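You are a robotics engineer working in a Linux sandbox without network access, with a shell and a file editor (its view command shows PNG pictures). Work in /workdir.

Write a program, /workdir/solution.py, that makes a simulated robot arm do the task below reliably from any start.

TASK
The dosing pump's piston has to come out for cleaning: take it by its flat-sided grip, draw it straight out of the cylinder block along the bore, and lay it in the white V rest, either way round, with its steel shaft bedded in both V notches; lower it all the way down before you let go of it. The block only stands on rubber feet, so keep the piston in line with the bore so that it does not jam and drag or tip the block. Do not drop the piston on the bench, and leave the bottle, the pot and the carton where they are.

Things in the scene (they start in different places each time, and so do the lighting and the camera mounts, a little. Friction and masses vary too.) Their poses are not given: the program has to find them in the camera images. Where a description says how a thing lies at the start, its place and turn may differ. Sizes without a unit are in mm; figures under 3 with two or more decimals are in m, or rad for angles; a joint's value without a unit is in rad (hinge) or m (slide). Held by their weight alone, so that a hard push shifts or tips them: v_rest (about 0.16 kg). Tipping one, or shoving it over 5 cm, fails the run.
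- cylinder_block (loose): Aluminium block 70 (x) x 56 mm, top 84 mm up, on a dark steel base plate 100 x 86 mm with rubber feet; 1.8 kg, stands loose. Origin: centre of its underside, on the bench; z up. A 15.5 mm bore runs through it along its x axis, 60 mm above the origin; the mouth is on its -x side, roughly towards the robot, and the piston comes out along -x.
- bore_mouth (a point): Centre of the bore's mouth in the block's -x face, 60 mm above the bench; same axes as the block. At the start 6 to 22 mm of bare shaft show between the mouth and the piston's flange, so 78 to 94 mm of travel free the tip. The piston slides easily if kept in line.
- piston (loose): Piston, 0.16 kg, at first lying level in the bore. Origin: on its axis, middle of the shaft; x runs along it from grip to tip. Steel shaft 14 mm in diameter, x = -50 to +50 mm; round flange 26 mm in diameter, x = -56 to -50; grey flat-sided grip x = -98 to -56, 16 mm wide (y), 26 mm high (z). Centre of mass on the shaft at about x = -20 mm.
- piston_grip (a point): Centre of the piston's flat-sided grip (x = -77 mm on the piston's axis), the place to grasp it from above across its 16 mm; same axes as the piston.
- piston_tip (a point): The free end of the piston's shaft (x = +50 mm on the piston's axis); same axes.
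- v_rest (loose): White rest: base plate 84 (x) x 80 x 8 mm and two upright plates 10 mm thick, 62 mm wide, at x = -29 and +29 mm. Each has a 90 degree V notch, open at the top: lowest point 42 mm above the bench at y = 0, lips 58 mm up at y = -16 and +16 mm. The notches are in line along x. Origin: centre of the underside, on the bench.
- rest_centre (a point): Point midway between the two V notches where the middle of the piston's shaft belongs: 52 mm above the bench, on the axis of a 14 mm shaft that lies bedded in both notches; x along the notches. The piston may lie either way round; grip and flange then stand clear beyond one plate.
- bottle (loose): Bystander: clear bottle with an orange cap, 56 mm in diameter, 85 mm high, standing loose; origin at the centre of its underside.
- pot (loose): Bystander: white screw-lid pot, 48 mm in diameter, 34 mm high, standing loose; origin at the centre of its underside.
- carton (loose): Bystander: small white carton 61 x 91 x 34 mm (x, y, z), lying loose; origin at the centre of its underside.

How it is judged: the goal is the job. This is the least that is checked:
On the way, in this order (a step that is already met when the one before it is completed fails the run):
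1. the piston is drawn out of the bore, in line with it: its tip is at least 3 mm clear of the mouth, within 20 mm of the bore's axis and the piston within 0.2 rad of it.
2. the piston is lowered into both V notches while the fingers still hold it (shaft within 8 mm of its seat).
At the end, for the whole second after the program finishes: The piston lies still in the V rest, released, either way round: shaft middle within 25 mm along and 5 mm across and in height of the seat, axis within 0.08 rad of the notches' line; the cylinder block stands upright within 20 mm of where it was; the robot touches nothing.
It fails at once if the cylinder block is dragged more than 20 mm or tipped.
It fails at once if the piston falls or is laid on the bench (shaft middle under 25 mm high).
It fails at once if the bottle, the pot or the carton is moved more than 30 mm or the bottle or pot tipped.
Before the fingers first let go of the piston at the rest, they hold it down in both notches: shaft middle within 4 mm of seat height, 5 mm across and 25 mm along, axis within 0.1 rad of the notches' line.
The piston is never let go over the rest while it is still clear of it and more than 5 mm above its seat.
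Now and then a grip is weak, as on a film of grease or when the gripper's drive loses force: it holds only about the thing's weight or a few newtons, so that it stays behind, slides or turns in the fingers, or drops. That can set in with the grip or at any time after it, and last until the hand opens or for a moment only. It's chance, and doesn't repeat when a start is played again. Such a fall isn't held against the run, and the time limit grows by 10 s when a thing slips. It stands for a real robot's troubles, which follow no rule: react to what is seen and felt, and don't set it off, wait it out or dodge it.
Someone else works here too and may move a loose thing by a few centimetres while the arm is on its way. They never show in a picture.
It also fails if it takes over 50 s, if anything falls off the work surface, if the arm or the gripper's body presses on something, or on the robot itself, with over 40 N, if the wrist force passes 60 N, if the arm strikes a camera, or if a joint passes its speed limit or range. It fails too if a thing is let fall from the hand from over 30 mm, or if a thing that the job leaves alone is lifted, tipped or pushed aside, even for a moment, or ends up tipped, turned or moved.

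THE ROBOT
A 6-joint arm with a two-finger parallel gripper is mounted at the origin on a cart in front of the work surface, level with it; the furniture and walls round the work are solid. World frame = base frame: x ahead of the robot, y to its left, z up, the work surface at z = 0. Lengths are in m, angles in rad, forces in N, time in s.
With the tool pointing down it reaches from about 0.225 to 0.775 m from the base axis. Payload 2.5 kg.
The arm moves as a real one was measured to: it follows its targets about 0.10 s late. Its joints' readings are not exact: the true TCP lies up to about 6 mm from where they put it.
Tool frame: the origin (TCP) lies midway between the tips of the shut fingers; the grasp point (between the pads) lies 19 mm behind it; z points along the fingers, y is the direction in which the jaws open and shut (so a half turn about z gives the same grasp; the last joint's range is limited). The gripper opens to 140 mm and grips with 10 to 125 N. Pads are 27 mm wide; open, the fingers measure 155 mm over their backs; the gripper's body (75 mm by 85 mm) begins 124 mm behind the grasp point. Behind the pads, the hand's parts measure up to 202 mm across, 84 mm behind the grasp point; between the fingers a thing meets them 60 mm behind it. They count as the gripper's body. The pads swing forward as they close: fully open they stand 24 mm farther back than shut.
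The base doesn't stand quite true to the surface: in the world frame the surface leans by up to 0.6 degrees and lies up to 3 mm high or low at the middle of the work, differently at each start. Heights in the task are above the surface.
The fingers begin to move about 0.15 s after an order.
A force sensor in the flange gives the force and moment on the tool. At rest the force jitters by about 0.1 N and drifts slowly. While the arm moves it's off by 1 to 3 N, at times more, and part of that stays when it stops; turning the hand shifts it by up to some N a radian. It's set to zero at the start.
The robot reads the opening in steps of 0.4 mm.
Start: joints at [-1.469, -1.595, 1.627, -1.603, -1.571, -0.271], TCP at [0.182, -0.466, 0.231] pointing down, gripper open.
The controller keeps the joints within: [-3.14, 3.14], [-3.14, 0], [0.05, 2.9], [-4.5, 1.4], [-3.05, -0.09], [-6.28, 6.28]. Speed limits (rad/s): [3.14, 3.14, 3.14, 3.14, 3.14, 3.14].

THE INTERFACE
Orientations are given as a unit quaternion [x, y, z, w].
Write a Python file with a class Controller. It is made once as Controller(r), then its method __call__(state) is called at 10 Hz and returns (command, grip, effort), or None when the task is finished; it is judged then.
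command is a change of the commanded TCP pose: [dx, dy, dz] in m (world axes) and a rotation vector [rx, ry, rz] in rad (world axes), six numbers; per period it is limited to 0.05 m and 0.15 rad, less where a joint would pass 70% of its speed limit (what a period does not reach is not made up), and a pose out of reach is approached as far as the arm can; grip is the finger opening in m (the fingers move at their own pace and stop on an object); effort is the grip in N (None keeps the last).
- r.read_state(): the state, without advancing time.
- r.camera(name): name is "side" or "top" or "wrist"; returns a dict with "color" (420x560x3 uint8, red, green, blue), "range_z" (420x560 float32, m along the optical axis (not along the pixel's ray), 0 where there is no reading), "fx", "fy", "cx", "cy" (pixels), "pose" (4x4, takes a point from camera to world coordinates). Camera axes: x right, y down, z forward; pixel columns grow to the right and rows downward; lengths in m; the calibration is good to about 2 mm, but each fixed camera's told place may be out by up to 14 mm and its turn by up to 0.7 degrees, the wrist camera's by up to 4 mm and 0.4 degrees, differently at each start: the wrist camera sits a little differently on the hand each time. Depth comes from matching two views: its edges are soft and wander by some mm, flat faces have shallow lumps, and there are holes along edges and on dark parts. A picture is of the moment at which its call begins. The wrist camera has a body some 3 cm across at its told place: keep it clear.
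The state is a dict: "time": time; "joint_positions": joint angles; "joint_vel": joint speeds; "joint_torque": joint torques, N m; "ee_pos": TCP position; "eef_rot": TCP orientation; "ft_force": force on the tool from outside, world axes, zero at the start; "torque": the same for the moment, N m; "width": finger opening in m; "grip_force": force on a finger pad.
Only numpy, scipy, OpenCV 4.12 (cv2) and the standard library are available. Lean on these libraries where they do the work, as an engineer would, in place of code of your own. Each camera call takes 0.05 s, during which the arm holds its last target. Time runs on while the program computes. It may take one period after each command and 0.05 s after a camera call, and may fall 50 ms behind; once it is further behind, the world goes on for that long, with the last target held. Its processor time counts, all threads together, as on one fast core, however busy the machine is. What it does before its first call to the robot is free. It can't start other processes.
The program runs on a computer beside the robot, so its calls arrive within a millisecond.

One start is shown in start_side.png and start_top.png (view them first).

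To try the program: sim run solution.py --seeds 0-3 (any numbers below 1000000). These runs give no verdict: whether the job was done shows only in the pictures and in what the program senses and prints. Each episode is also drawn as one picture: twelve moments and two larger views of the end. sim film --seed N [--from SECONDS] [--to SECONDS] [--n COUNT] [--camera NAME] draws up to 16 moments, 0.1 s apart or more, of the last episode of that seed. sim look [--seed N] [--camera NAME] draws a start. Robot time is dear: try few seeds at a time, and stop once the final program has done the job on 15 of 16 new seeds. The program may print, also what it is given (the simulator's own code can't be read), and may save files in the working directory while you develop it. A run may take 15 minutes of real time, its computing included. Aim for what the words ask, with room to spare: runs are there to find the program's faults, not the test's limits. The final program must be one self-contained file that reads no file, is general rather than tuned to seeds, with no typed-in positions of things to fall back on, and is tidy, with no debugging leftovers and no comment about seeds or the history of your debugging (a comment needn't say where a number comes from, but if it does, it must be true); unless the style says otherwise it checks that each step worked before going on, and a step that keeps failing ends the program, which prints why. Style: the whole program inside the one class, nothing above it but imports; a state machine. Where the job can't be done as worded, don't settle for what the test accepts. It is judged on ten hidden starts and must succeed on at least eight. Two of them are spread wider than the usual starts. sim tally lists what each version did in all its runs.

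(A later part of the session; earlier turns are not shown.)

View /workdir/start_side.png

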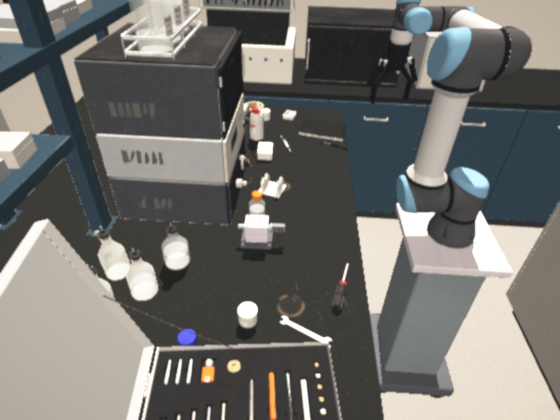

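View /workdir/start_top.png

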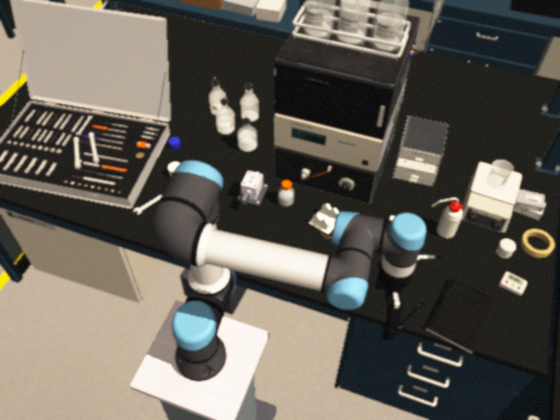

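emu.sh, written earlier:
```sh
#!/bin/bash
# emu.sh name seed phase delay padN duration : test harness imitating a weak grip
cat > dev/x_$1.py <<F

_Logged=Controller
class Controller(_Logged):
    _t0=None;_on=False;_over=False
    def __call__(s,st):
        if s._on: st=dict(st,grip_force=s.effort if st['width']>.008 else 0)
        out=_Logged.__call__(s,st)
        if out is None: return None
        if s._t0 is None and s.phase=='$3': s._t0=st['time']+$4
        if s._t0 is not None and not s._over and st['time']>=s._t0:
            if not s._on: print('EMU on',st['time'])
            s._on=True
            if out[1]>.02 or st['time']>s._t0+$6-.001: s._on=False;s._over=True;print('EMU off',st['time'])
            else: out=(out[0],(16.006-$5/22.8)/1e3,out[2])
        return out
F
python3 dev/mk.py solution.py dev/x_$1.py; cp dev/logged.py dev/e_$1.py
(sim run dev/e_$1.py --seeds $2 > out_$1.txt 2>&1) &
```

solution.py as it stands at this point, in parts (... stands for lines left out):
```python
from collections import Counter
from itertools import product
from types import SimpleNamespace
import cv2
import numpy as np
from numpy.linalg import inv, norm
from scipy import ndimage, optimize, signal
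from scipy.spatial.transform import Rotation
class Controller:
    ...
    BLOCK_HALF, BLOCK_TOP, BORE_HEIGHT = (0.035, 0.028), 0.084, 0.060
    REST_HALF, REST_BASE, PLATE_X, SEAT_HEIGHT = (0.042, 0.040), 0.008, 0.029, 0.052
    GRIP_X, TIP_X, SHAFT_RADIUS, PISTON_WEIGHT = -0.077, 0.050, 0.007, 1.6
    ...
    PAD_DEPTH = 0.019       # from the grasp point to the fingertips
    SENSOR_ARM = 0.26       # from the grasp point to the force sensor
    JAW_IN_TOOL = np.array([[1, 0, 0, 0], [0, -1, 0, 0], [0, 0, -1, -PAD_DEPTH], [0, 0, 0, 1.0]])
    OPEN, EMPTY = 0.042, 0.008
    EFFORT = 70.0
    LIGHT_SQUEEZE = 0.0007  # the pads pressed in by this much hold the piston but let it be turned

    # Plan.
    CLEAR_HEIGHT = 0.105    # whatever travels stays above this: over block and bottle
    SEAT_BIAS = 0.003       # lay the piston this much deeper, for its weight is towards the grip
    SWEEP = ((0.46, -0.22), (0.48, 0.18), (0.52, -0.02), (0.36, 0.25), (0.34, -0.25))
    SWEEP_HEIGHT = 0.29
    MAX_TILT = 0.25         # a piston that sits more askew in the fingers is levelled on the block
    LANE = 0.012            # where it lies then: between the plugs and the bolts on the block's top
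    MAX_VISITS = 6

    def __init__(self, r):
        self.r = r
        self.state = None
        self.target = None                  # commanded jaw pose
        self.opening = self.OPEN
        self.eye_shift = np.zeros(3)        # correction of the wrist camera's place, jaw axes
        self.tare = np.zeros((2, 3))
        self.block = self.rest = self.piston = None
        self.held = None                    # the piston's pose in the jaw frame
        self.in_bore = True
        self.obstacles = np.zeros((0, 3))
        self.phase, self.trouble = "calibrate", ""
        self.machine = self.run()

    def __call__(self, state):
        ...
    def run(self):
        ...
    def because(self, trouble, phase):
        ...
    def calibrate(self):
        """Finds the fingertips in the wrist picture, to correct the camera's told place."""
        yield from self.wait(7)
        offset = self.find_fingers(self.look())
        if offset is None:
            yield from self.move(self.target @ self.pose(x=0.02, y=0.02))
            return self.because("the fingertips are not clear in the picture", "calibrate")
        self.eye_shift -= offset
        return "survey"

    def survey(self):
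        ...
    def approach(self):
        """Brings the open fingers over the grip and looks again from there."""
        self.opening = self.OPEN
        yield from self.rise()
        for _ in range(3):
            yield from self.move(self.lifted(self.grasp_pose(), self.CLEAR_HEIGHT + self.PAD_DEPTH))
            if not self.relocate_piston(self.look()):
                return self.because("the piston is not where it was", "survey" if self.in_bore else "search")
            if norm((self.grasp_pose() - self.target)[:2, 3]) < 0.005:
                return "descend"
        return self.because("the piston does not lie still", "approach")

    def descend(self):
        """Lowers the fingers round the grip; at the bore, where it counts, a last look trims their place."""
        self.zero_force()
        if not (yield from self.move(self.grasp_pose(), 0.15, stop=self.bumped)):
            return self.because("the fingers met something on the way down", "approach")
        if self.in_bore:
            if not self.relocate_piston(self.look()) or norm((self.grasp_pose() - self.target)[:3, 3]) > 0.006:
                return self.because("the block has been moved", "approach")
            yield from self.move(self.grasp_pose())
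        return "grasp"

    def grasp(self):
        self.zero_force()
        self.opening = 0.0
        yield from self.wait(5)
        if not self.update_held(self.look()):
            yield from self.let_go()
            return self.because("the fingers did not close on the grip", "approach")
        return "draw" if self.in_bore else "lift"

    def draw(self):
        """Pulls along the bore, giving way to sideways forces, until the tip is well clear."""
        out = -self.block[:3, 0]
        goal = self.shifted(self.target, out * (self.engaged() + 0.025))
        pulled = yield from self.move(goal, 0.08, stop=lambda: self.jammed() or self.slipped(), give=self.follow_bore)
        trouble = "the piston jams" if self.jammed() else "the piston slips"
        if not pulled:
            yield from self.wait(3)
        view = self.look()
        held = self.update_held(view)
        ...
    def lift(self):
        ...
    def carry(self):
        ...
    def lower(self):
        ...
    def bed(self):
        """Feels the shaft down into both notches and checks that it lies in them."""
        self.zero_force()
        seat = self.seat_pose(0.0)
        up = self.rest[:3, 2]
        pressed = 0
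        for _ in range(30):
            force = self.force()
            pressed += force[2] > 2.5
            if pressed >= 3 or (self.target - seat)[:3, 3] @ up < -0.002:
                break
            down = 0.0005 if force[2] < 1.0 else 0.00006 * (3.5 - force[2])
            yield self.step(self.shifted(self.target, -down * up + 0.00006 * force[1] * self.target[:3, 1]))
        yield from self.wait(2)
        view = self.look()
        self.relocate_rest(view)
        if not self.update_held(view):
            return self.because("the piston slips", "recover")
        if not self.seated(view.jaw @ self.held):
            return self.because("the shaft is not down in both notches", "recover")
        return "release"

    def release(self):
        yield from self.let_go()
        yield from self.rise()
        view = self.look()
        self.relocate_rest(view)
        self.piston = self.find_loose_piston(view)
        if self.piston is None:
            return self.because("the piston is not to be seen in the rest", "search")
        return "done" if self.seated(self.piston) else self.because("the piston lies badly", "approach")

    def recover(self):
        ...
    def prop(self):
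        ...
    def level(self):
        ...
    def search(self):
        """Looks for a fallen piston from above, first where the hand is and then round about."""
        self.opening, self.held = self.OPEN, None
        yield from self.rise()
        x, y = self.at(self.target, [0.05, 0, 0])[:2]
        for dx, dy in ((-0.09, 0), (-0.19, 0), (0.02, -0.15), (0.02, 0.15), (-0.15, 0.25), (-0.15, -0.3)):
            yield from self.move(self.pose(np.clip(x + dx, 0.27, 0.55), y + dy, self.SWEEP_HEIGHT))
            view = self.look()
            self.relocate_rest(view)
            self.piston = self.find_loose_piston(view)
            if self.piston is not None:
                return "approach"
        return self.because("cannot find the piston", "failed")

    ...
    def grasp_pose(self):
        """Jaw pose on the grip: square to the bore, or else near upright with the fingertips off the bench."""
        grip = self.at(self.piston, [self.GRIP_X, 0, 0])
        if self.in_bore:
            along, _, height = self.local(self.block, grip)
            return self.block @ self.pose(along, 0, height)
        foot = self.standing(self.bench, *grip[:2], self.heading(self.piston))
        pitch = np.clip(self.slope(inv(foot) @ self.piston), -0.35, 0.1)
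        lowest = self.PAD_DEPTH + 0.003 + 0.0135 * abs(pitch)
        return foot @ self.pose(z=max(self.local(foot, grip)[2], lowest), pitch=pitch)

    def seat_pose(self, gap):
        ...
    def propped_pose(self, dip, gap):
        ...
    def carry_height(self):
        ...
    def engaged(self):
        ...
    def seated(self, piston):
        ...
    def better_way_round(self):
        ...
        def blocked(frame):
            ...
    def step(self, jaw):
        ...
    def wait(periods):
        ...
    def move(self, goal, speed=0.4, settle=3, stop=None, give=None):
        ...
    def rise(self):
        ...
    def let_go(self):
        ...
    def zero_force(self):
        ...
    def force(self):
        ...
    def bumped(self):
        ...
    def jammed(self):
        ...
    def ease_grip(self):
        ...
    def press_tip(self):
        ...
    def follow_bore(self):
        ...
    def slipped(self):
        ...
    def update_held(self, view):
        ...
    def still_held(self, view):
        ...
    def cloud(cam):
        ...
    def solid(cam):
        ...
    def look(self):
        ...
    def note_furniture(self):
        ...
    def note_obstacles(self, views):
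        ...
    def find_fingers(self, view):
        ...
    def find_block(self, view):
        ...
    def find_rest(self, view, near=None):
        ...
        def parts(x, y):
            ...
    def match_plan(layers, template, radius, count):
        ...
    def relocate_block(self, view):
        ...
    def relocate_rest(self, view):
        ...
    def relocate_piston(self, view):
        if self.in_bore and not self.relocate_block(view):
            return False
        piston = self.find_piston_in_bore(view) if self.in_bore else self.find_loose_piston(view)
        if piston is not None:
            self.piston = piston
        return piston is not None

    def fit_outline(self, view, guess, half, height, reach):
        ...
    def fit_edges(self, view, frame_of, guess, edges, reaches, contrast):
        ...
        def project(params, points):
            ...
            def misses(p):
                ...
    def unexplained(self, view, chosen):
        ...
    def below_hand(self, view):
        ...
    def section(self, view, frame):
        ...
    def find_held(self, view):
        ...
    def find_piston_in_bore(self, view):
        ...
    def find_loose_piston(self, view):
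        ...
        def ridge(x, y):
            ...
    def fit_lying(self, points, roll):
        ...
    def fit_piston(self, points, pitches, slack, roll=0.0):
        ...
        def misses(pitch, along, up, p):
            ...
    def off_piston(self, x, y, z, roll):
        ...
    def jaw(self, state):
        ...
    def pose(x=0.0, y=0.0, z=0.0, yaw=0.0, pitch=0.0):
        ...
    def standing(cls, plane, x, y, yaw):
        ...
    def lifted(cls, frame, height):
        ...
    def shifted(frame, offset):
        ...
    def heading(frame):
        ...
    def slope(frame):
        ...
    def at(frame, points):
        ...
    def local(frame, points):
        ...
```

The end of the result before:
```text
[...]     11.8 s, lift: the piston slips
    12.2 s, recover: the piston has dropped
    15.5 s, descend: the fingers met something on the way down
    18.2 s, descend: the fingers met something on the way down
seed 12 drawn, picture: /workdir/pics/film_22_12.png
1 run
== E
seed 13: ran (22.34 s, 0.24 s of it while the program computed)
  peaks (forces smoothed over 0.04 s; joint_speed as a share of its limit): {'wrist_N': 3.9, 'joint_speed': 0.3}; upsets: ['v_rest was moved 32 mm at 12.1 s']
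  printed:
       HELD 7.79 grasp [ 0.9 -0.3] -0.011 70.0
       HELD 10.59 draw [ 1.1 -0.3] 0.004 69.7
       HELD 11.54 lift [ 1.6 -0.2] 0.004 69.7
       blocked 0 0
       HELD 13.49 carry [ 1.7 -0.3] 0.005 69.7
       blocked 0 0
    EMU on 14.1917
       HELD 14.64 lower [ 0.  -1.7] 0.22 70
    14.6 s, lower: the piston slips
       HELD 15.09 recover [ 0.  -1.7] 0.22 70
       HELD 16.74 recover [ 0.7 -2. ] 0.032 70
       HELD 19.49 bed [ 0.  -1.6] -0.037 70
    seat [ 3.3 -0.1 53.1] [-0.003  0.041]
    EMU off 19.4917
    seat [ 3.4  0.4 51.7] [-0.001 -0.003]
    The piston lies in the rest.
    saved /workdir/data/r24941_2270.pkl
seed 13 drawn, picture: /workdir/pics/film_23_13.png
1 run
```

```bash
cd /workdir; sim film --seed 12 --from 9 --to 20.9 --n 16 --camera wrist; grep -e loose -e '   held' out_D.txt | head -40
```

```text
picture: /workdir/pics/part_1_12.png
       held 8.11 [77.1 -0.2] -0.007 69.7
       held 8.46 [77.  -0.9] 0.005 70
       held 8.81 [77.1 -0.9] 0.01 70
       held 9.16 [76.9 -0.8] 0.008 70
       held 9.51 [76.8 -0.8] 0.007 70
       held 9.86 [ 70.2 -43.4] 0.223 70
       loose [0.977 0.511 0.495 0.15 ] 0.0 0.3398876404494382
       loose [0.977 0.511 0.495 0.15 ] -1.3 0.29213483146067415
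       loose [0.977 0.511 0.495 0.15 ] 1.3 0.28651685393258425
       loose [0.977 0.511 0.495 3.292] 0.0 0.4550561797752809
       loose [0.977 0.511 0.495 3.292] -1.3 0.25842696629213485
       loose [0.977 0.511 0.495 3.292] 1.3 0.2556179775280899
       loose [ 0.967  0.454  0.318 -0.041] 0.0 0.9059139784946236
       loose [ 0.967  0.454  0.318 -0.041] -1.3 0.9139784946236559
       loose [ 0.967  0.454  0.318 -0.041] 1.3 0.8978494623655914
       loose [0.967 0.454 0.318 3.101] 0.0 0.6801075268817204
       loose [0.967 0.454 0.318 3.101] -1.3 0.739247311827957
       loose [0.967 0.454 0.318 3.101] 1.3 0.7338709677419355
       loose [0.977 0.498 0.491 0.15 ] 0.0 0.4464751958224543
       loose [0.977 0.498 0.491 0.15 ] -1.3 0.3289817232375979
       loose [0.977 0.498 0.491 0.15 ] 1.3 0.3263707571801567
       loose [0.977 0.498 0.491 3.292] 0.0 0.4621409921671018
       loose [0.977 0.498 0.491 3.292] -1.3 0.27763272410791995
       loose [0.977 0.498 0.491 3.292] 1.3 0.3028720626631854
       loose [ 0.969  0.456  0.314 -0.105] 0.0 0.9728997289972899
       loose [ 0.969  0.456  0.314 -0.105] -1.3 0.9024390243902439
       loose [ 0.969  0.456  0.314 -0.105] 1.3 0.9728997289972899
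       loose [0.969 0.456 0.314 3.037] 0.0 0.7588075880758808
       loose [0.969 0.456 0.314 3.037] -1.3 0.7127371273712737
       loose [0.969 0.456 0.314 3.037] 1.3 0.7235772357723578
       loose [0.98  0.492 0.492 0.087] 0.0 0.4580152671755725
       loose [0.98  0.492 0.492 0.087] -1.3 0.37404580152671757
       loose [0.98  0.492 0.492 0.087] 1.3 0.37404580152671757
       loose [0.98  0.492 0.492 3.228] 0.0 0.46055979643765904
       loose [0.98  0.492 0.492 3.228] -1.3 0.2239185750636132
       loose [0.98  0.492 0.492 3.228] 1.3 0.2215860899067006
       loose [0.976 0.456 0.315 0.023] 0.0 0.9656992084432717
       loose [0.976 0.456 0.315 0.023] -1.3 0.9023746701846965
       loose [0.976 0.456 0.315 0.023] 1.3 0.8970976253298153
       loose [0.976 0.456 0.315 3.165] 0.0 0.741424802110818
```

View /workdir/pics/part_1_12.png

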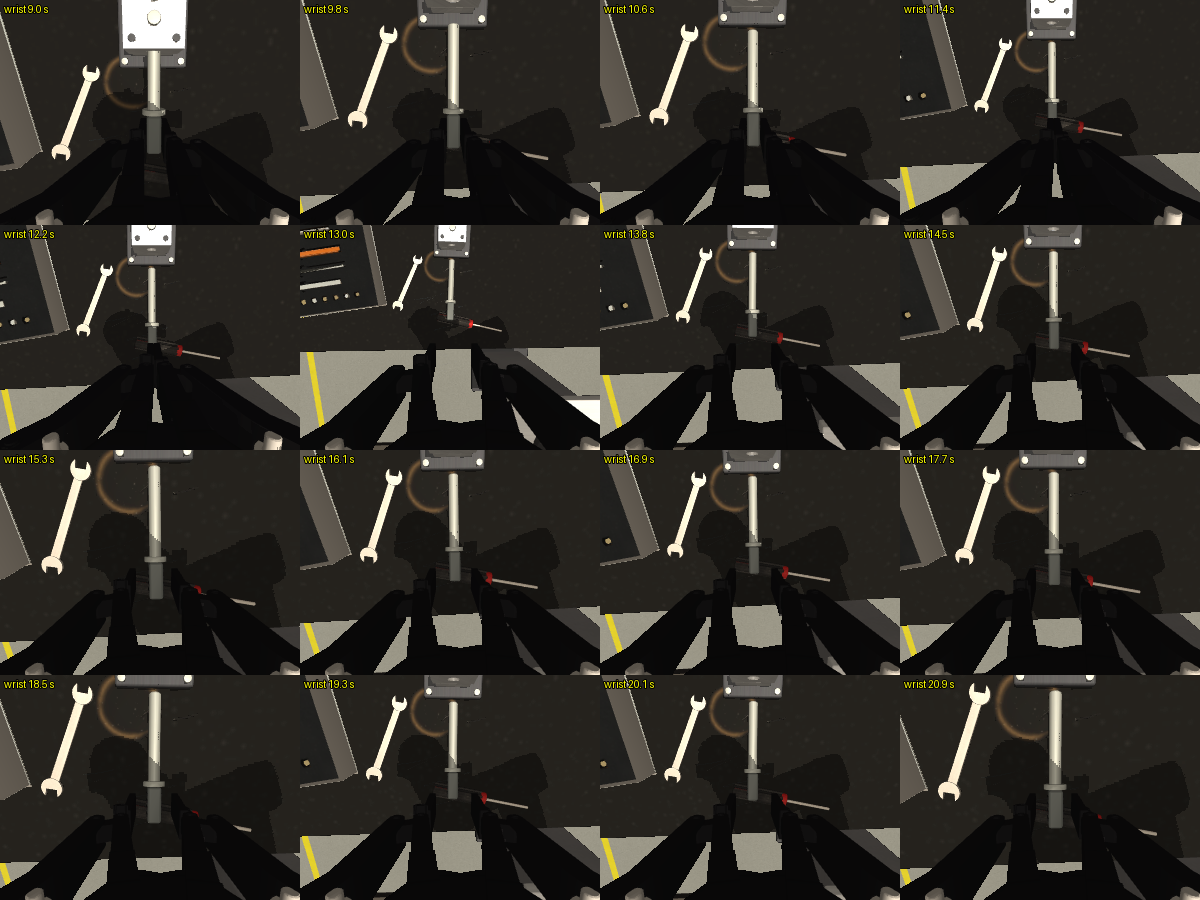

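```bash
cd /workdir; python3 - <<'E'
s=open('solution.py').read()
def rep(a,b):
    global s
    assert s.count(a)==1,a
    s=s.replace(a,b)
def between(a,b,new):
    global s
    i=s.index(a); j=s.index(b,i); s=s[:i]+new+s[j:]
rep("""                return "descend"
""","""                return "descend" if self.in_bore else "stoop"
""")
between("    def descend(self):","    def grasp(self):",'''    def descend(self):
        """Lowers the fingers round the grip at the bore; a last look trims their place."""
        self.zero_force()
        if not (yield from self.move(self.grasp_pose(), 0.15, stop=self.bumped)):
            return self.because("the fingers met something on the way down", "approach")
        if not self.relocate_piston(self.look()) or norm((self.grasp_pose() - self.target)[:3, 3]) > 0.006:
            return self.because("the block has been moved", "approach")
        yield from self.move(self.grasp_pose())
        return "grasp"

    def stoop(self):
        """Lowers the fingers round the grip of a loose piston, the last stretch slowly and by feel."""
        goal = self.grasp_pose()
        grip_height = self.at(self.piston, [self.GRIP_X, 0, 0])[2]
        if goal[2, 3] - self.PAD_DEPTH > grip_height + 0.003:
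            return self.because("there is no room for the fingers beside the grip", "failed")
        yield from self.move(self.shifted(goal, [0, 0, 0.018]), 0.15)
        self.zero_force()
        if not (yield from self.move(goal, 0.014, 2, lambda: self.force()[2] > 4.0)):
            yield from self.move(self.shifted(self.target, [0, 0, 0.002]), settle=2)
            if self.target[2, 3] - self.PAD_DEPTH > grip_height + 0.003:
                return self.because("the fingers met something on the way down", "approach")
        return "grasp"

''')
rep("lowest = self.PAD_DEPTH + 0.003 + 0.0135 * abs(pitch)","lowest = self.underfoot + self.PAD_DEPTH + 0.003 + 0.0135 * abs(pitch)")
rep("""        if piston is not None:
            self.piston = piston
        return piston is not None
""","""        if piston is None:
            return False
        self.piston = piston
        if not self.in_bore:
            foot = self.standing(self.bench, *self.at(piston, [self.GRIP_X, 0, 0])[:2], self.heading(piston))
            x, y, z = self.local(foot, view.points[self.below_hand(view)]).T
            under = z[(np.abs(x) < 0.017) & (np.abs(y) > 0.018) & (np.abs(y) < 0.033)]
            self.underfoot = max(np.percentile(under, 98), 0.0) if len(under) else 0.0
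            print('underfoot', self.underfoot, len(under))
        return True
""")
rep("""        self.in_bore = True
""","""        self.in_bore = True
        self.underfoot = 0.0                # height of what lies where the fingertips go, beside a loose piston
""")
rep("@ up < -0.002","@ up < -0.0015")
rep("""        self.piston = self.find_loose_piston(view)
        if self.piston is None:
            return self.because("the piston is not to be seen""","""        if not self.relocate_piston(view):
            return self.because("the piston is not to be seen""")
rep("""            self.piston = self.find_loose_piston(view)
            if self.piston is not None:
""","""            if self.relocate_piston(view):
""")
open('solution.py','w').write(s)
E
rm data/r24[4569]*; (source dev/emu.sh D 12 draw 0.6 0.25 99; source dev/emu.sh F 14 draw 0.4 -5 0.5; source dev/emu.sh G 15 draw 0 1.75 5; wait); for n in D F G; do echo == $n; grep -v -e '   held' -e outline -e loose out_$n.txt; done
```

```text
== D
seed 12: ran (30.39 s, 1.39 s of it while the program computed)
  peaks (forces smoothed over 0.04 s; joint_speed as a share of its limit): {'wrist_N': 5.05, 'joint_speed': 0.3}
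  printed:
       HELD 8.25 grasp [ 0.7 -0.3] -0.004 70.0
    EMU on 8.85
       HELD 10.80 draw [ -4.3 -25.8] 0.223 70
    10.8 s, draw: the piston slips
    EMU off 11.45
    12.2 s, lift: the piston slips
    12.7 s, recover: the piston has dropped
    underfoot 0.023167485085513567 594
    underfoot 0.023743582402917855 1418
       HELD 19.02 grasp [ -0.7 -13.7] 0.124 70.9
       HELD 20.37 lift [  0.5 -13.8] 0.125 70.5
       blocked 0 0
       HELD 23.87 carry [ -0.3 -13.8] 0.124 70.5
       blocked 0 0
       HELD 25.02 lower [  0.2 -13.9] 0.125 70.5
       HELD 25.93 lower [ -0.4 -13.8] 0.125 70.5
       HELD 27.48 bed [ -0.1 -13.7] 0.12 71.0
    seat [ 3.5  0.1 51.3] [0.004 0.006]
    underfoot 0.0022735994332487228 942
    seat [ 0.8 -0.  51.3] [ 0.003 -0.002]
    The piston lies in the rest.
    saved /workdir/data/r25113_2404.pkl
seed 12 drawn, picture: /workdir/pics/film_26_12.png
1 run
== F
seed 14: ran (26.61 s, 0.81 s of it while the program computed)
  peaks (forces smoothed over 0.04 s; joint_speed as a share of its limit): {'wrist_N': 3.98, 'joint_speed': 0.37}
  printed:
       HELD 8.30 grasp [ 0.4 -0.1] 0.0 70.1
    EMU on 8.8
    EMU off 9.25
       HELD 9.75 draw [20.4 -1. ] -0.001 69.4
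    10.3 s, draw: the piston slips
       HELD 13.85 grasp [-0.2 -0.4] -0.014 70.2
       HELD 16.65 draw [-0.1 -0.3] 0.004 69.7
       HELD 17.70 lift [-0.2 -0.3] 0.004 69.7
       blocked 0 0
       HELD 19.80 carry [-0.1 -0.4] 0.003 69.8
       blocked 0 0
       HELD 20.97 lower [-0.1 -0.3] 0.003 69.8
       HELD 21.87 lower [ 0.1 -0.5] 0.001 69.8
       HELD 23.52 bed [ 0.2 -0.3] 0.001 70.3
    seat [ 3.1 -0.  51.6] [0.    0.001]
    underfoot 0.0018374503455799139 1100
    seat [ 2.9  0.4 51.6] [-0.001  0.001]
    The piston lies in the rest.
    saved /workdir/data/r25118_2396.pkl
seed 14 drawn, picture: /workdir/pics/film_24_14.png
1 run
== G
seed 15: ran (35.07 s, 1.27 s of it while the program computed)
  peaks (forces smoothed over 0.04 s; joint_speed as a share of its limit): {'wrist_N': 4.05, 'joint_speed': 0.42}
  printed:
       HELD 8.52 grasp [-0.6 -1. ] -0.001 69.9
    EMU on 8.5167
       HELD 11.07 draw [-3.4 -5.8] 0.404 70
    11.1 s, draw: the piston slips
       HELD 12.52 lift [-3.5 -2. ] 1.215 70
    EMU off 12.6667
    13.5 s, lift: the piston slips
    13.9 s, recover: the piston has dropped
    underfoot 0.0021255601467397855 624
    underfoot 0.0015803921684020151 1108
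       HELD 23.02 grasp [ 0.5 -9.8] 0.0 69.4
       HELD 24.37 lift [ 0.3 -9.7] 0.005 69.0
       blocked 0 0
       HELD 28.77 carry [-0.1 -9.7] 0.005 69.0
       blocked 0 0
       HELD 29.67 lower [-0.1 -9.8] 0.002 69.0
       HELD 30.57 lower [ 0.3 -9.8] 0.005 69.0
       HELD 32.22 bed [ 0.3 -9.7] 0.002 69.3
    seat [ 2.8  0.1 51.9] [-0.001  0.003]
    underfoot 0.0016066030586182592 1087
    seat [ 2.7  0.4 51.8] [-0.011 -0.   ]
    The piston lies in the rest.
    saved /workdir/data/r25139_2400.pkl
seed 15 drawn, picture: /workdir/pics/film_25_15.png
1 run
```

```bash
cd /workdir; python3 - <<'E'
import re
s=open('solution.py').read()
def rep(a,b):
    global s
    assert s.count(a)==1,a
    s=s.replace(a,b)
s=re.sub(r"\n *print\('[^\n]*","",s)
rep("    SWEEP = ((0.46, -0.22), (0.48, 0.18), (0.52, -0.02), (0.36, 0.25), (0.34, -0.25))\n",
"""    SWEEP = ((0.46, -0.22), (0.49, 0.17), (0.57, 0.17), (0.55, -0.12),      # viewpoints that cover the reach
             (0.36, -0.20), (0.37, 0.15), (0.46, 0.42), (0.44, -0.45))
""")
rep("self.pose(x=0.02, y=0.02)","self.pose(y=-0.02)")
rep("""        if self.in_bore and not self.relocate_block(view):
            return False
""","""        \"\"\"Updates the piston's pose. Over a half-drawn piston the block may be out of the picture.\"\"\"
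        if self.in_bore and not self.relocate_block(view) and self.block is None:
            return False
""")
open('solution.py','w').write(s)
e=open('dev/emu.sh').read()
e=e.replace("    _t0=None;","""    def update_held(s,v):
        o=_Logged.update_held(s,v)
        if o: print('   HELD %.2f'%s.state['time'], s.phase, (s.at(s.held,[-.077,0,0])[[0,2]]*1e3).round(1), round(s.slope(s.held),3), s.opening)
        return o
    _t0=None;""")
open('dev/emu.sh','w').write(e)
E
rm -f data/r25[01]*; grep -n "print(" solution.py; (source dev/emu.sh H 16 carry 0.5 1.9 0.5; source dev/emu.sh I 17 draw 1.15 -5 99; wait); for n in H I; do echo == $n; cat out_$n.txt; done
```

```bash
cd /workdir; cat solution.py
```

```text
76:        print("The piston lies in the rest." if self.phase == "done" else f"Gave up: {self.trouble}.")
81:        print(f"{self.state['time']:.1f} s, {self.phase}: {trouble}")
== H
seed 16: ran (35.83 s, 1.18 s of it while the program computed)
  peaks (forces smoothed over 0.04 s; joint_speed as a share of its limit): {'wrist_N': 8.1, 'joint_speed': 0.29}; upsets: ['v_rest was moved 20 mm at 27.7 s']
  printed:
       HELD 8.21 grasp [ 0.5 -0.2] -0.001 0.0
       HELD 10.76 draw [ 1.  -1.6] 0.063 0.0
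    11.5 s, draw: the piston slips
       HELD 12.41 lift [ 0.5 -1.5] 0.064 0.0
    EMU on 12.9083
    EMU off 13.4583
    13.6 s, carry: the piston slips
       HELD 14.01 recover [-6.8 -8.7] 1.098 0.0
       HELD 15.46 lift [-6.5 -8.9] 1.102 0.0
       HELD 17.32 prop [-6.4 -9. ] 1.104 0.0
       HELD 17.87 prop [-6.5 -8.9] 1.104 0.0
       HELD 20.47 level [-4.2 -8.5] 0.898 0.015300000000000001
       HELD 21.22 level [-1.8 -8.3] 0.688 0.015300000000000001
       HELD 21.77 level [-0.1 -7.9] 0.518 0.015300000000000001
       HELD 22.42 level [ 1.5 -7.3] 0.338 0.015300000000000001
       HELD 23.17 level [ 1.9 -6.5] 0.15 0.015300000000000001
       HELD 24.02 level [ 4.  -6.1] 0.006 0.015300000000000001
       HELD 25.27 grasp [-0.2 -0.6] 0.001 0.0
       HELD 25.92 lift [-0.4 -0.4] 0.005 0.0
       HELD 29.27 carry [-0.2 -0.5] 0.004 0.0
       HELD 30.32 lower [-0.2 -0.6] 0.003 0.0
       HELD 31.22 lower [-0.1 -0.6] 0.004 0.0
       HELD 32.97 bed [-0.1 -0.5] 0.001 0.0
    The piston lies in the rest.
    saved /workdir/data/r25305_2481.pkl
seed 16 drawn, picture: /workdir/pics/film_28_16.png
1 run
== I
seed 17: ran (24.97 s, 0.77 s of it while the program computed)
  peaks (forces smoothed over 0.04 s; joint_speed as a share of its limit): {'wrist_N': 6.15, 'joint_speed': 0.26}
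  printed:
       HELD 6.54 grasp [ 0.4 -0.3] -0.003 0.0
    EMU on 7.7417
       HELD 8.74 draw [ 19.  -10.7] -0.088 0.0
    EMU off 9.4917
    10.0 s, draw: the piston slips
       HELD 13.64 grasp [-0.3 -0.3] -0.094 0.0
       HELD 15.14 draw [ 0.5 -0.3] -0.089 0.0
       HELD 16.19 lift [-1.  -3.4] 0.002 0.0
       HELD 18.14 carry [-0.3 -3.5] 0.001 0.0
       HELD 19.25 lower [-0.3 -3.5] 0.001 0.0
       HELD 20.29 lower [-0.1 -3.5] 0.001 0.0
       HELD 21.94 bed [-0.2 -3.4] -0.003 0.0
    The piston lies in the rest.
    saved /workdir/data/r25279_2478.pkl
seed 17 drawn, picture: /workdir/pics/film_27_17.png
1 run
```

```text
from collections import Counter
from itertools import product
from types import SimpleNamespace

import cv2
import numpy as np
from numpy.linalg import inv, norm
from scipy import ndimage, optimize, signal
from scipy.spatial.transform import Rotation


class Controller:
    """Draws the pump's piston out of its block and lays it in the V rest.

    A state machine: each state is a generator method that yields one arm
    command per period and returns the name of the next state.

    Poses are 4x4 matrices, lengths are in m. The hand is described by the
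    "jaw" frame: origin at the grasp point, z up the fingers, y across the
    jaws and x towards the wrist camera, which so looks down on a held shaft.
    """

    # Things, each in its own frame.
    BLOCK_HALF, BLOCK_TOP, BORE_HEIGHT = (0.035, 0.028), 0.084, 0.060
    REST_HALF, REST_BASE, PLATE_X, SEAT_HEIGHT = (0.042, 0.040), 0.008, 0.029, 0.052
    GRIP_X, TIP_X, SHAFT_RADIUS, PISTON_WEIGHT = -0.077, 0.050, 0.007, 1.6

    # Hand.
    PAD_DEPTH = 0.019       # from the grasp point to the fingertips
    SENSOR_ARM = 0.26       # from the grasp point to the force sensor
    JAW_IN_TOOL = np.array([[1, 0, 0, 0], [0, -1, 0, 0], [0, 0, -1, -PAD_DEPTH], [0, 0, 0, 1.0]])
    OPEN, EMPTY = 0.042, 0.008
    EFFORT = 70.0
    LIGHT_SQUEEZE = 0.0007  # the pads pressed in by this much hold the piston but let it be turned

    # Plan.
    CLEAR_HEIGHT = 0.105    # whatever travels stays above this: over block and bottle
    SEAT_BIAS = 0.003       # lay the piston this much deeper, for its weight is towards the grip
    SWEEP = ((0.46, -0.22), (0.49, 0.17), (0.57, 0.17), (0.55, -0.12),      # viewpoints that cover the reach
             (0.36, -0.20), (0.37, 0.15), (0.46, 0.42), (0.44, -0.45))
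    SWEEP_HEIGHT = 0.29
    MAX_TILT = 0.25         # a piston that sits more askew in the fingers is levelled on the block
    LANE = 0.012            # where it lies then: between the plugs and the bolts on the block's top
    MAX_VISITS = 6

    def __init__(self, r):
        self.r = r
        self.state = None
        self.target = None                  # commanded jaw pose
        self.opening = self.OPEN
        self.eye_shift = np.zeros(3)        # correction of the wrist camera's place, jaw axes
        self.tare = np.zeros((2, 3))
        self.block = self.rest = self.piston = None
        self.held = None                    # the piston's pose in the jaw frame
        self.in_bore = True
        self.underfoot = 0.0                # height of what lies where the fingertips go, beside a loose piston
        self.obstacles = np.zeros((0, 3))
        self.phase, self.trouble = "calibrate", ""
        self.machine = self.run()

    def __call__(self, state):
        self.state = state
        command = next(self.machine, None)
        return None if command is None else (command, self.opening, self.EFFORT)

    def run(self):
        self.target = self.jaw(self.state)
        self.note_furniture()
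        visits = Counter()
        while self.phase not in ("done", "failed"):
            visits[self.phase] += 1
            if visits[self.phase] > self.MAX_VISITS:
                self.phase = self.because(f"'{self.phase}' keeps failing: {self.trouble}", "failed")
            else:
                self.phase = yield from getattr(self, self.phase)()
        print("The piston lies in the rest." if self.phase == "done" else f"Gave up: {self.trouble}.")

    def because(self, trouble, phase):
        """Reports what went wrong and names the state that deals with it."""
        self.trouble = trouble
        print(f"{self.state['time']:.1f} s, {self.phase}: {trouble}")
        return phase

    # ------------------------------------------------------------------ states

    def calibrate(self):
        """Finds the fingertips in the wrist picture, to correct the camera's told place."""
        yield from self.wait(7)
        offset = self.find_fingers(self.look())
        if offset is None:
            yield from self.move(self.target @ self.pose(y=-0.02))
            return self.because("the fingertips are not clear in the picture", "calibrate")
        self.eye_shift -= offset
        return "survey"

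    def survey(self):
        """Sweeps the bench within reach until block and rest have been seen."""
        yield from self.rise()
        self.block, views = None, []
        for x, y in self.SWEEP:
            yield from self.move(self.pose(x, y, self.SWEEP_HEIGHT), 0.45)
            view = self.look()
            views.append(view)
            if self.rest is None:
                self.rest = self.find_rest(view)
            if self.block is None and not self.relocate_piston(view):
                self.block = None
            if self.block is not None and self.rest is not None:
                self.note_obstacles(views)
                return "approach"
        return self.because(f"cannot find the {'rest' if self.rest is None else 'block with its piston'}", "failed")

    def approach(self):
        """Brings the open fingers over the grip and looks again from there."""
        self.opening = self.OPEN
        yield from self.rise()
        for _ in range(3):
            yield from self.move(self.lifted(self.grasp_pose(), self.CLEAR_HEIGHT + self.PAD_DEPTH))
            if not self.relocate_piston(self.look()):
                return self.because("the piston is not where it was", "survey" if self.in_bore else "search")
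            if norm((self.grasp_pose() - self.target)[:2, 3]) < 0.005:
                return "descend" if self.in_bore else "stoop"
        return self.because("the piston does not lie still", "approach")

    def descend(self):
        """Lowers the fingers round the grip at the bore; a last look trims their place."""
        self.zero_force()
        if not (yield from self.move(self.grasp_pose(), 0.15, stop=self.bumped)):
            return self.because("the fingers met something on the way down", "approach")
        if not self.relocate_piston(self.look()) or norm((self.grasp_pose() - self.target)[:3, 3]) > 0.006:
            return self.because("the block has been moved", "approach")
        yield from self.move(self.grasp_pose())
        return "grasp"

    def stoop(self):
        """Lowers the fingers round the grip of a loose piston, the last stretch slowly and by feel."""
        goal = self.grasp_pose()
        grip_height = self.at(self.piston, [self.GRIP_X, 0, 0])[2]
        if goal[2, 3] - self.PAD_DEPTH > grip_height + 0.003:
            return self.because("there is no room for the fingers beside the grip", "failed")
        yield from self.move(self.shifted(goal, [0, 0, 0.018]), 0.15)
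        self.zero_force()
        if not (yield from self.move(goal, 0.014, 2, lambda: self.force()[2] > 4.0)):
            yield from self.move(self.shifted(self.target, [0, 0, 0.002]), settle=2)
            if self.target[2, 3] - self.PAD_DEPTH > grip_height + 0.003:
                return self.because("the fingers met something on the way down", "approach")
        return "grasp"

    def grasp(self):
        self.zero_force()
        self.opening = 0.0
        yield from self.wait(5)
        if not self.update_held(self.look()):
            yield from self.let_go()
            return self.because("the fingers did not close on the grip", "approach")
        return "draw" if self.in_bore else "lift"

    def draw(self):
        """Pulls along the bore, giving way to sideways forces, until the tip is well clear."""
        out = -self.block[:3, 0]
        goal = self.shifted(self.target, out * (self.engaged() + 0.025))
        pulled = yield from self.move(goal, 0.08, stop=lambda: self.jammed() or self.slipped(), give=self.follow_bore)
        trouble = "the piston jams" if self.jammed() else "the piston slips"
        if not pulled:
            yield from self.wait(3)
        view = self.look()
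        held = self.update_held(view)
        if held and (self.engaged() < 0.002 or self.slope(self.held) > 0.2):
            self.in_bore = False
            if self.engaged() > -0.015:
                yield from self.move(self.shifted(self.target, out * 0.02), 0.08)
            return "lift" if pulled else self.because(trouble, "lift")
        if not held and self.find_piston_in_bore(view) is None:
            self.in_bore = False
            return self.because(trouble, "recover")
        if held and self.engaged() < 0.035:
            # Far enough back in for the bore alone to carry it while the fingers take a new grip.
            yield from self.move(self.shifted(self.target, out * (self.engaged() - 0.035)), 0.05,
                                 stop=self.jammed, give=self.follow_bore)
        yield from self.let_go()
        self.relocate_piston(self.look())
        return self.because(trouble, "approach")

    def lift(self):
        """Raises the piston until all of it is clear, however it hangs."""
        self.opening = 0.0
        for _ in range(4):
            if self.target[2, 3] > self.carry_height() - 0.005:
                break
            yield from self.move(self.lifted(self.target, self.carry_height()), 0.15, settle=2)
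            if not self.update_held(self.look()):
                return self.because("the piston slips", "recover")
        if self.slope(self.held) < -self.MAX_TILT:
            return self.because("the piston points too far up in the fingers to be laid down", "failed")
        return "carry" if self.slope(self.held) < self.MAX_TILT else "prop"

    def carry(self):
        """Takes the piston over the rest and finds the rest afresh."""
        self.rest = self.better_way_round()
        above = self.lifted(self.rest @ self.pose(self.GRIP_X), self.carry_height())
        if not (yield from self.move(above, 0.3, stop=self.slipped)):
            return self.because("the piston slips", "recover")
        view = self.look()
        if not self.still_held(view):
            return self.because("the piston slips", "recover")
        self.update_held(view)
        if not self.relocate_rest(view):
            yield from self.move(self.lifted(above, self.SWEEP_HEIGHT), 0.3)
            if not self.relocate_rest(self.look()):
                return self.because("the rest is not where it was", "failed")
            return self.because("the rest has been moved", "carry")
        if self.better_way_round() is not self.rest:
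            return self.because("there is more room the other way round", "carry")
        return "lower"

    def lower(self):
        """Lines the shaft up with the notches and brings it down to just above them."""
        for gap, speed in ((0.025, 0.15), (0.004, 0.08)):
            self.zero_force()
            if not (yield from self.move(self.seat_pose(gap), speed, stop=lambda: self.bumped() or self.slipped())):
                return self.because("the piston slips or meets something", "recover")
            view = self.look()
            if not self.update_held(view) or abs(self.slope(inv(self.rest) @ view.jaw @ self.held)) > 0.03:
                return self.because("the piston slips", "recover")
            if not self.relocate_rest(view) or norm((self.seat_pose(gap) - self.target)[:2, 3]) > 0.005:
                return self.because("the rest has been moved", "lift")
        yield from self.move(self.seat_pose(0.003), 0.03, settle=2)
        return "bed"

    def bed(self):
        """Feels the shaft down into both notches and checks that it lies in them."""
        self.zero_force()
        seat = self.seat_pose(0.0)
        up = self.rest[:3, 2]
        pressed = 0
        for _ in range(30):
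            force = self.force()
            pressed += force[2] > 2.5
            if pressed >= 3 or (self.target - seat)[:3, 3] @ up < -0.0015:
                break
            down = 0.0005 if force[2] < 1.0 else 0.00006 * (3.5 - force[2])
            yield self.step(self.shifted(self.target, -down * up + 0.00006 * force[1] * self.target[:3, 1]))
        yield from self.wait(2)
        view = self.look()
        self.relocate_rest(view)
        if not self.update_held(view):
            return self.because("the piston slips", "recover")
        if not self.seated(view.jaw @ self.held):
            return self.because("the shaft is not down in both notches", "recover")
        return "release"

    def release(self):
        yield from self.let_go()
        yield from self.rise()
        view = self.look()
        self.relocate_rest(view)
        if not self.relocate_piston(view):
            return self.because("the piston is not to be seen in the rest", "search")
        return "done" if self.seated(self.piston) else self.because("the piston lies badly", "approach")

    def recover(self):
        """After a slip: finds out how the piston now sits in the fingers, if it still does."""
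        yield from self.wait(4)
        if self.state["width"] < self.EMPTY:
            return self.because("the piston has dropped", "search")
        view = self.look()
        if not self.update_held(view):
            return self.because("cannot make out the piston in the fingers", "recover")
        piston = inv(self.rest) @ view.jaw @ self.held
        x, y, z = self.local(piston, [self.PLATE_X, 0, self.SEAT_HEIGHT])
        if 0.015 < x < 0.04 and np.hypot(y, z) < 0.005 and abs(piston[1, 0]) < 0.05 and 0 < self.slope(piston) < 0.3:
            # The shaft already lies in the far notch, so sinking the hand turns it level.
            self.zero_force()
            seat = self.shifted(self.target, (self.seat_pose(0.003) - self.target)[:3, 3])
            yield from self.move(seat, 0.025, stop=self.ease_grip)
            return "bed" if self.update_held(self.look()) else "recover"
        return "lift"

    def prop(self):
        """The piston has swung down in the fingers: sets its tip on the block, the one heavy thing at hand."""
        above = self.lifted(self.block @ self.pose(self.GRIP_X, self.LANE), self.target[2, 3])
        if not (yield from self.move(above, 0.25, stop=self.slipped)):
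            return self.because("the piston slips", "recover")
        view = self.look()
        if not self.relocate_block(view):
            return self.because("the block is not where it was", "failed")
        for gap in (0.02, 0.006):
            if not self.update_held(view):
                return self.because("the piston slips", "recover")
            yield from self.move(self.propped_pose(self.slope(self.held), gap), 0.15)
            view = self.look()
        self.zero_force()
        touching = 0
        for _ in range(20):
            touching += self.force()[2] > 1.0
            if self.ease_grip() or self.opening > 0 or touching > 3:
                yield from self.wait(2)
                return "level"
            yield self.step(self.shifted(self.target, [0, 0, -0.0008]))
        # A weak grip lets a shallow piston turn without any force worth feeling.
        if self.update_held(self.look()) and self.slope(self.held) < 1.0:
< truncated lines 302-576 >
..._rest(self, view, near=None):
        """The rest, by matching two upright plates on a bright base in plan view."""
        bright = view.gray.take(view.pixels) > 1.4 * np.median(view.gray[::4, ::4])
        inside = True if near is None else norm(view.points[:, :2] - near[:2, 3], axis=1) < 0.13
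        plates = view.points[inside & (view.height > 0.028) & (view.height < 0.062)]
        base = view.points[inside & bright & (view.height > 0.004) & (view.height < 0.015)]
        if min(len(plates), len(base)) < 50:
            return None

        def parts(x, y):
            masks = [(abs(x) < 0.02) & (abs(y) < self.REST_HALF[1])]
            masks += [(abs(x - side * self.PLATE_X) < 0.006) & (abs(y) < 0.031) for side in (-1, 1)]
            return [mask / mask.sum() for mask in masks]

        score, *guess = self.match_plan([base, plates, plates], parts, 0.048, 1)[0]
        if score < 0.08:
            return None
        rest = self.fit_outline(view, guess, self.REST_HALF, self.REST_BASE, 9)
        if rest is None and near is None and score > 0.4:
            return self.standing(self.bench, *guess)     # seen aslant in the survey: a rough pose will do
        return rest

    @staticmethod
    def match_plan(layers, template, radius, count):
        """The `count` best places (score, x, y, yaw) of a template that looks the same after a half turn.

        `template(x, y)` gives one weight map for each layer of points; the layers' scores are multiplied.
        """
        cell = 0.003
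        corner = layers[0][:, :2].min(0) - 0.03
        size = ((layers[0][:, :2].max(0) + 0.03 - corner) / cell).astype(int)
        plans = [np.float32(np.histogram2d(*p[:, :2].T, size, np.c_[corner, corner + size * cell])[0] > 0) for p in layers]
        gx, gy = (np.indices([2 * round(radius / cell) + 1] * 2) - round(radius / cell)) * cell
        yaws = np.arange(-np.pi / 2, np.pi / 2, 1.7 * cell / radius)
        scores = []
        for yaw in yaws:
            weights = template(gx * np.cos(yaw) + gy * np.sin(yaw), gy * np.cos(yaw) - gx * np.sin(yaw))
            scores.append(np.prod([signal.correlate(plan, np.float32(w), "same", "fft")
                                   for plan, w in zip(plans, weights)], axis=0))
        score, turn, places = np.max(scores, axis=0), np.argmax(scores, axis=0), []
        for _ in range(count):
            i, j = np.unravel_index(score.argmax(), score.shape)
            places.append((score[i, j], *(corner + (np.array([i, j]) + 0.5) * cell), yaws[turn[i, j]]))
            score[max(i - 15, 0):i + 16, max(j - 15, 0):j + 16] = 0
        return places

    def relocate_block(self, view):
        block = self.find_block(view)
        if block is None and self.block is not None:
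            block = self.fit_outline(view, (*self.block[:2, 3], self.heading(self.block)), self.BLOCK_HALF, self.BLOCK_TOP, 6)
        if block is not None:
            self.block = block
        return block is not None

    def relocate_rest(self, view):
        """Updates the rest's pose, keeping the chosen way round."""
        rest = self.find_rest(view, self.rest)
        if rest is not None:
            self.rest = rest if rest[:3, 0] @ self.rest[:3, 0] > 0 else rest @ self.pose(yaw=np.pi)
        return rest is not None

    def relocate_piston(self, view):
        """Updates the piston's pose. Over a half-drawn piston the block may be out of the picture."""
        if self.in_bore and not self.relocate_block(view) and self.block is None:
            return False
        piston = self.find_piston_in_bore(view) if self.in_bore else self.find_loose_piston(view)
        if piston is None:
            return False
        self.piston = piston
        if not self.in_bore:
            foot = self.standing(self.bench, *self.at(piston, [self.GRIP_X, 0, 0])[:2], self.heading(piston))
            x, y, z = self.local(foot, view.points[self.below_hand(view)]).T
            under = z[(np.abs(x) < 0.017) & (np.abs(y) > 0.018) & (np.abs(y) < 0.033)]
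            self.underfoot = max(np.percentile(under, 98), 0.0) if len(under) else 0.0
        return True

    def fit_outline(self, view, guess, half, height, reach):
        """Refines (x, y, yaw) of a standing thing on the outline of a bright level rectangle."""
        (x, y), edges = half, []
        for side in (-1, 1):
            edges.append(((-0.85 * x, side * y, height), (0.85 * x, side * y, height), (0, side, 0)))
            edges.append(((side * x, -0.85 * y, height), (side * x, 0.85 * y, height), (side, 0, 0)))
        fitted, share = self.fit_edges(view, lambda p: self.standing(self.bench, *p), guess, edges, (reach, 4, 3), 4.0)
        return self.standing(self.bench, *fitted) if share > 0.5 else None

    def fit_edges(self, view, frame_of, guess, edges, reaches, contrast):
        """Fits a pose so that model edges fall on the colour picture's, which are sharper than the depth's.

        An edge is (start, end, direction of its dark side); `reaches` are the search distances in
        pixels, one per pass. Returns the parameters and the share of the edges that was found.
        """
        start, end, dark = (np.repeat(part, 16, axis=0) for part in zip(*edges))
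        model = start + np.tile(np.linspace(0, 1, 16), len(edges))[:, None] * (end - start)
        cam = view.cam

        def project(params, points):
            p = self.local(cam["pose"], self.at(frame_of(params), points))
            return p[:, :2] / p[:, 2:] * [cam["fx"], cam["fy"]] + [cam["cx"], cam["cy"]]

        params = np.array(guess, float)
        for reach in reaches:
            pixels = project(params, model)
            normal = (project(params, end) - project(params, start))[:, ::-1] * [1, -1]
            normal *= np.sign(((project(params, model + 0.001 * dark) - pixels) * normal).sum(1))[:, None]
            normal /= norm(normal, axis=1, keepdims=True)
            offsets = np.arange(-reach - 1, reach + 1.1, 0.25)
            probes = (pixels[:, None] + offsets[:, None] * normal[:, None]).astype(np.float32)
            shades = cv2.remap(view.gray, probes, None, cv2.INTER_LINEAR, borderMode=cv2.BORDER_REPLICATE)
            fall = -4 * ndimage.gaussian_filter1d(shades, 3, axis=1, order=1, mode="nearest")
            found = offsets[fall.argmax(1)]
            good = (fall.max(1) > contrast) & (np.abs(found) <= reach)
            if good.sum() < 12:
                return params, 0.0
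            seen = pixels + found[:, None] * normal

            def misses(p):
                # The last parameter is the bloom of bright into dark, in pixels.
                return np.r_[((project(p[:-1], model) - seen) * normal).sum(1)[good] + p[-1], p[-1]]

            fit = optimize.least_squares(misses, [*params, 0.7], loss="soft_l1", f_scale=0.5,
                                         x_scale=[0.001] * len(params) + [1], max_nfev=15)
            params = fit.x[:-1]
        return params, np.count_nonzero(np.abs(fit.fun[:-1]) < 1.2) / len(model)

    def unexplained(self, view, chosen):
        """Those of the chosen points that are neither bench, block nor rest."""
        points = view.points[chosen & (view.height > 0.006)]
        x, y, z = np.abs(self.local(self.block, points)).T
        known = (x < 0.039) & (y < 0.033) & (z < 0.093) | (x < 0.054) & (y < 0.047) & (z < 0.021)
        if self.rest is not None:
            x, y, z = np.abs(self.local(self.rest, points)).T
            plates = (np.abs(x - self.PLATE_X) < 0.011) & (y < 0.037) & (z < np.where(y < 0.008, 0.050, 0.061))
            known |= plates | (x < 0.046) & (y < 0.044) & (z < 0.014)
        return points[~known]

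    def below_hand(self, view):
        """Marks the trustworthy points that lie lower than the fingertips."""
        return self.solid(view.cam).take(view.pixels) & (view.points[:, 2] < view.jaw[2, 3] - self.PAD_DEPTH - 0.008)

    def section(self, view, frame):
        """The unexplained points in a frame's xz plane, in that frame."""
        across = view.points @ np.float32(frame[:3, 1]) - np.float32(frame[:3, 3] @ frame[:3, 1])
        return self.local(frame, self.unexplained(view, np.abs(across) < 0.003))

    def find_held(self, view):
        """The piston's pose in the jaw frame. Between the pads it can only slide and pitch."""
        if not self.EMPTY < view.width < 0.031:
            return None
        points = self.section(view, view.jaw)
        points = points[(norm(points, axis=1) < 0.17) & (points[:, 2] < 0.04)]
        return self.fit_piston(points, np.arange(-0.5, 1.9, 0.04), 0.02, 0.0 if view.width < 0.02 else np.pi / 2)

    def find_piston_in_bore(self, view):
        points = self.section(view, self.block)
        points = points[(points[:, 0] < 0) & (points[:, 0] > -0.19) & (np.abs(points[:, 2] - 0.065) < 0.016)]
        if len(points) < 20:
            return None
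        grip = self.pose(np.percentile(points[:, 0], 2) + 0.021, 0, self.BORE_HEIGHT)
        piston = self.fit_piston(self.local(grip, points), np.arange(-0.08, 0.05, 0.02), 0.008)
        if piston is None or self.at(grip @ piston, [self.TIP_X, 0, 0])[0] < -self.BLOCK_HALF[0]:
            return None
        return self.block @ grip @ piston

    def find_loose_piston(self, view):
        """The piston lying anywhere below the hand: a narrow ridge in plan view that has the right shape."""
        bright = view.gray.take(view.pixels) > 1.15 * np.median(view.gray[::4, ::4])
        points = self.unexplained(view, bright & self.below_hand(view) & (view.height < 0.11))
        if len(points) < 100:
            return None

        def ridge(x, y):
            core, flanks = (abs(x) < 0.074) & (abs(y) < 0.004), (abs(x) < 0.074) & (abs(abs(y) - 0.021) < 0.003)
            return [core / core.sum() - flanks / flanks.sum()]

        best, best_score = None, 0.6
        for score, x, y, yaw in self.match_plan([points], ridge, 0.08, 3):
            if score <= best_score:
                break
            for turn, roll in product((0, np.pi), (0.0, -1.3, 1.3)):
                frame = self.standing(self.bench, x, y, yaw + turn) @ self.pose(0.024)
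                piston, share = self.fit_lying(self.local(frame, points), roll)
                if share > 0.76 and score * share > best_score:
                    best, best_score = frame @ piston, score * share
        return best

    def fit_lying(self, points, roll):
        """Fits the piston to points along the x axis. Returns its pose and a score from 0 to 1."""
        points = points[(np.abs(points[:, 0] + 0.024) < 0.085) & (np.abs(points[:, 1]) < 0.016)]
        points = points[::len(points) // 400 + 1]
        x, y, z = points[np.abs(points[:, 1]) < 0.005].T
        if len(x) < 20:
            return None, 0.0
        rise, height = np.polyfit(x, z - np.where(x > -0.05, self.SHAFT_RADIUS, 0.009 if roll else 0.013), 1)
        fit = optimize.least_squares(lambda p: self.off_piston(*self.local(self.pose(*p[:5]), points).T, p[5]),
                                     (0, 0, height, 0, -np.arctan(rise), roll), loss="soft_l1", f_scale=0.0005,
                                     x_scale=(0.001, 0.001, 0.001, 0.01, 0.01, 0.1), max_nfev=12)
        piston, matched = self.pose(*fit.x[:5]), np.abs(fit.fun) < 0.002
        covered = np.histogram(self.local(piston, points[matched])[:, 0], 12, (-0.095, 0.045))[0] > 0
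        return piston, matched.mean() * covered.mean() * (piston[2, 3] > 0.006)

    def fit_piston(self, points, pitches, slack, roll=0.0):
        """Fits the piston's side profile to points in the xz plane, its grip within `slack` of the origin."""
        points = np.unique(np.round(points[:, ::2] / 0.001), axis=0) * 0.001
        if len(points) < 15:
            return None

        def misses(pitch, along, up, p):
            x = np.cos(pitch) * p[:, 0] - np.sin(pitch) * p[:, 1] - along + self.GRIP_X
            z = np.sin(pitch) * p[:, 0] + np.cos(pitch) * p[:, 1] - up
            return self.off_piston(x, 0.0, z, roll)

        shifts = np.arange(-slack, slack + 0.001, 0.004)
        trials = np.array(np.meshgrid(pitches, shifts, shifts), np.float32).reshape(3, -1)
        sample = points[::len(points) // 60 + 1].astype(np.float32)
        cost = np.minimum(np.abs(misses(*trials[..., None], sample)), 0.005).sum(1)
        fit = optimize.least_squares(lambda p: misses(*p, points), trials[:, cost.argmin()].astype(float),
                                     loss="cauchy", f_scale=0.001, x_scale=(0.01, 0.001, 0.001), max_nfev=15)
        if np.count_nonzero(np.abs(fit.fun) < 0.002) < 15:
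            return None
        pitch, along, up = fit.x
        return self.pose(pitch=pitch) @ self.pose(along - self.GRIP_X, 0, up)

    def off_piston(self, x, y, z, roll):
        """Signed distance of points, in the piston's frame, from its upper side and ends.

        `roll` is the grip's turn about the axis: 0 when it stands on edge, as it does in the bore.
        """
        cos, sin = float(np.cos(roll)), float(np.sin(roll))
        z, below = np.maximum(z, 0), z < -0.013
        radius = np.sqrt(y * y + z * z)
        sides = np.maximum(abs(cos * y + sin * z) - 0.008, abs(cos * z - sin * y) - 0.013)
        grip = np.maximum(abs(x - self.GRIP_X) - 0.021, sides)
        flange = np.maximum(abs(x + 0.053) - 0.003, radius - 0.013)
        shaft = np.maximum(abs(x) - self.TIP_X, radius - self.SHAFT_RADIUS)
        return np.where(below, 0.02, np.minimum(np.minimum(grip, flange), shaft))

    # ---------------------------------------------------------------- geometry

    def jaw(self, state):
        tool = self.pose(*state["ee_pos"])
        tool[:3, :3] = Rotation.from_quat(state["eef_rot"]).as_matrix()
        return tool @ self.JAW_IN_TOOL

    @staticmethod
    def pose(x=0.0, y=0.0, z=0.0, yaw=0.0, pitch=0.0):
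        """A positive pitch dips the x axis."""
        frame = np.eye(4)
        frame[:3, :3] = Rotation.from_euler("ZY", [yaw, pitch]).as_matrix()
        frame[:3, 3] = x, y, z
        return frame

    @classmethod
    def standing(cls, plane, x, y, yaw):
        """The frame of a thing that stands on the bench plane z = a x + b y + c."""
        frame = cls.pose(x, y, plane @ [x, y, 1])
        frame[:3, :3] = Rotation.from_rotvec([plane[1], -plane[0], 0]).as_matrix()
        return frame @ cls.pose(yaw=yaw)

    @classmethod
    def lifted(cls, frame, height):
        return cls.shifted(frame, [0, 0, height - frame[2, 3]])

    @staticmethod
    def shifted(frame, offset):
        frame = np.array(frame)
        frame[:3, 3] += offset
        return frame

    @staticmethod
    def heading(frame):
        return np.arctan2(frame[1, 0], frame[0, 0])

    @staticmethod
    def slope(frame):
        return np.arctan2(-frame[2, 0], frame[0, 0])

    @staticmethod
    def at(frame, points):
        return np.asarray(points) @ frame[:3, :3].T + frame[:3, 3]

    @staticmethod
    def local(frame, points):
        return (points - frame[:3, 3]) @ frame[:3, :3]
```

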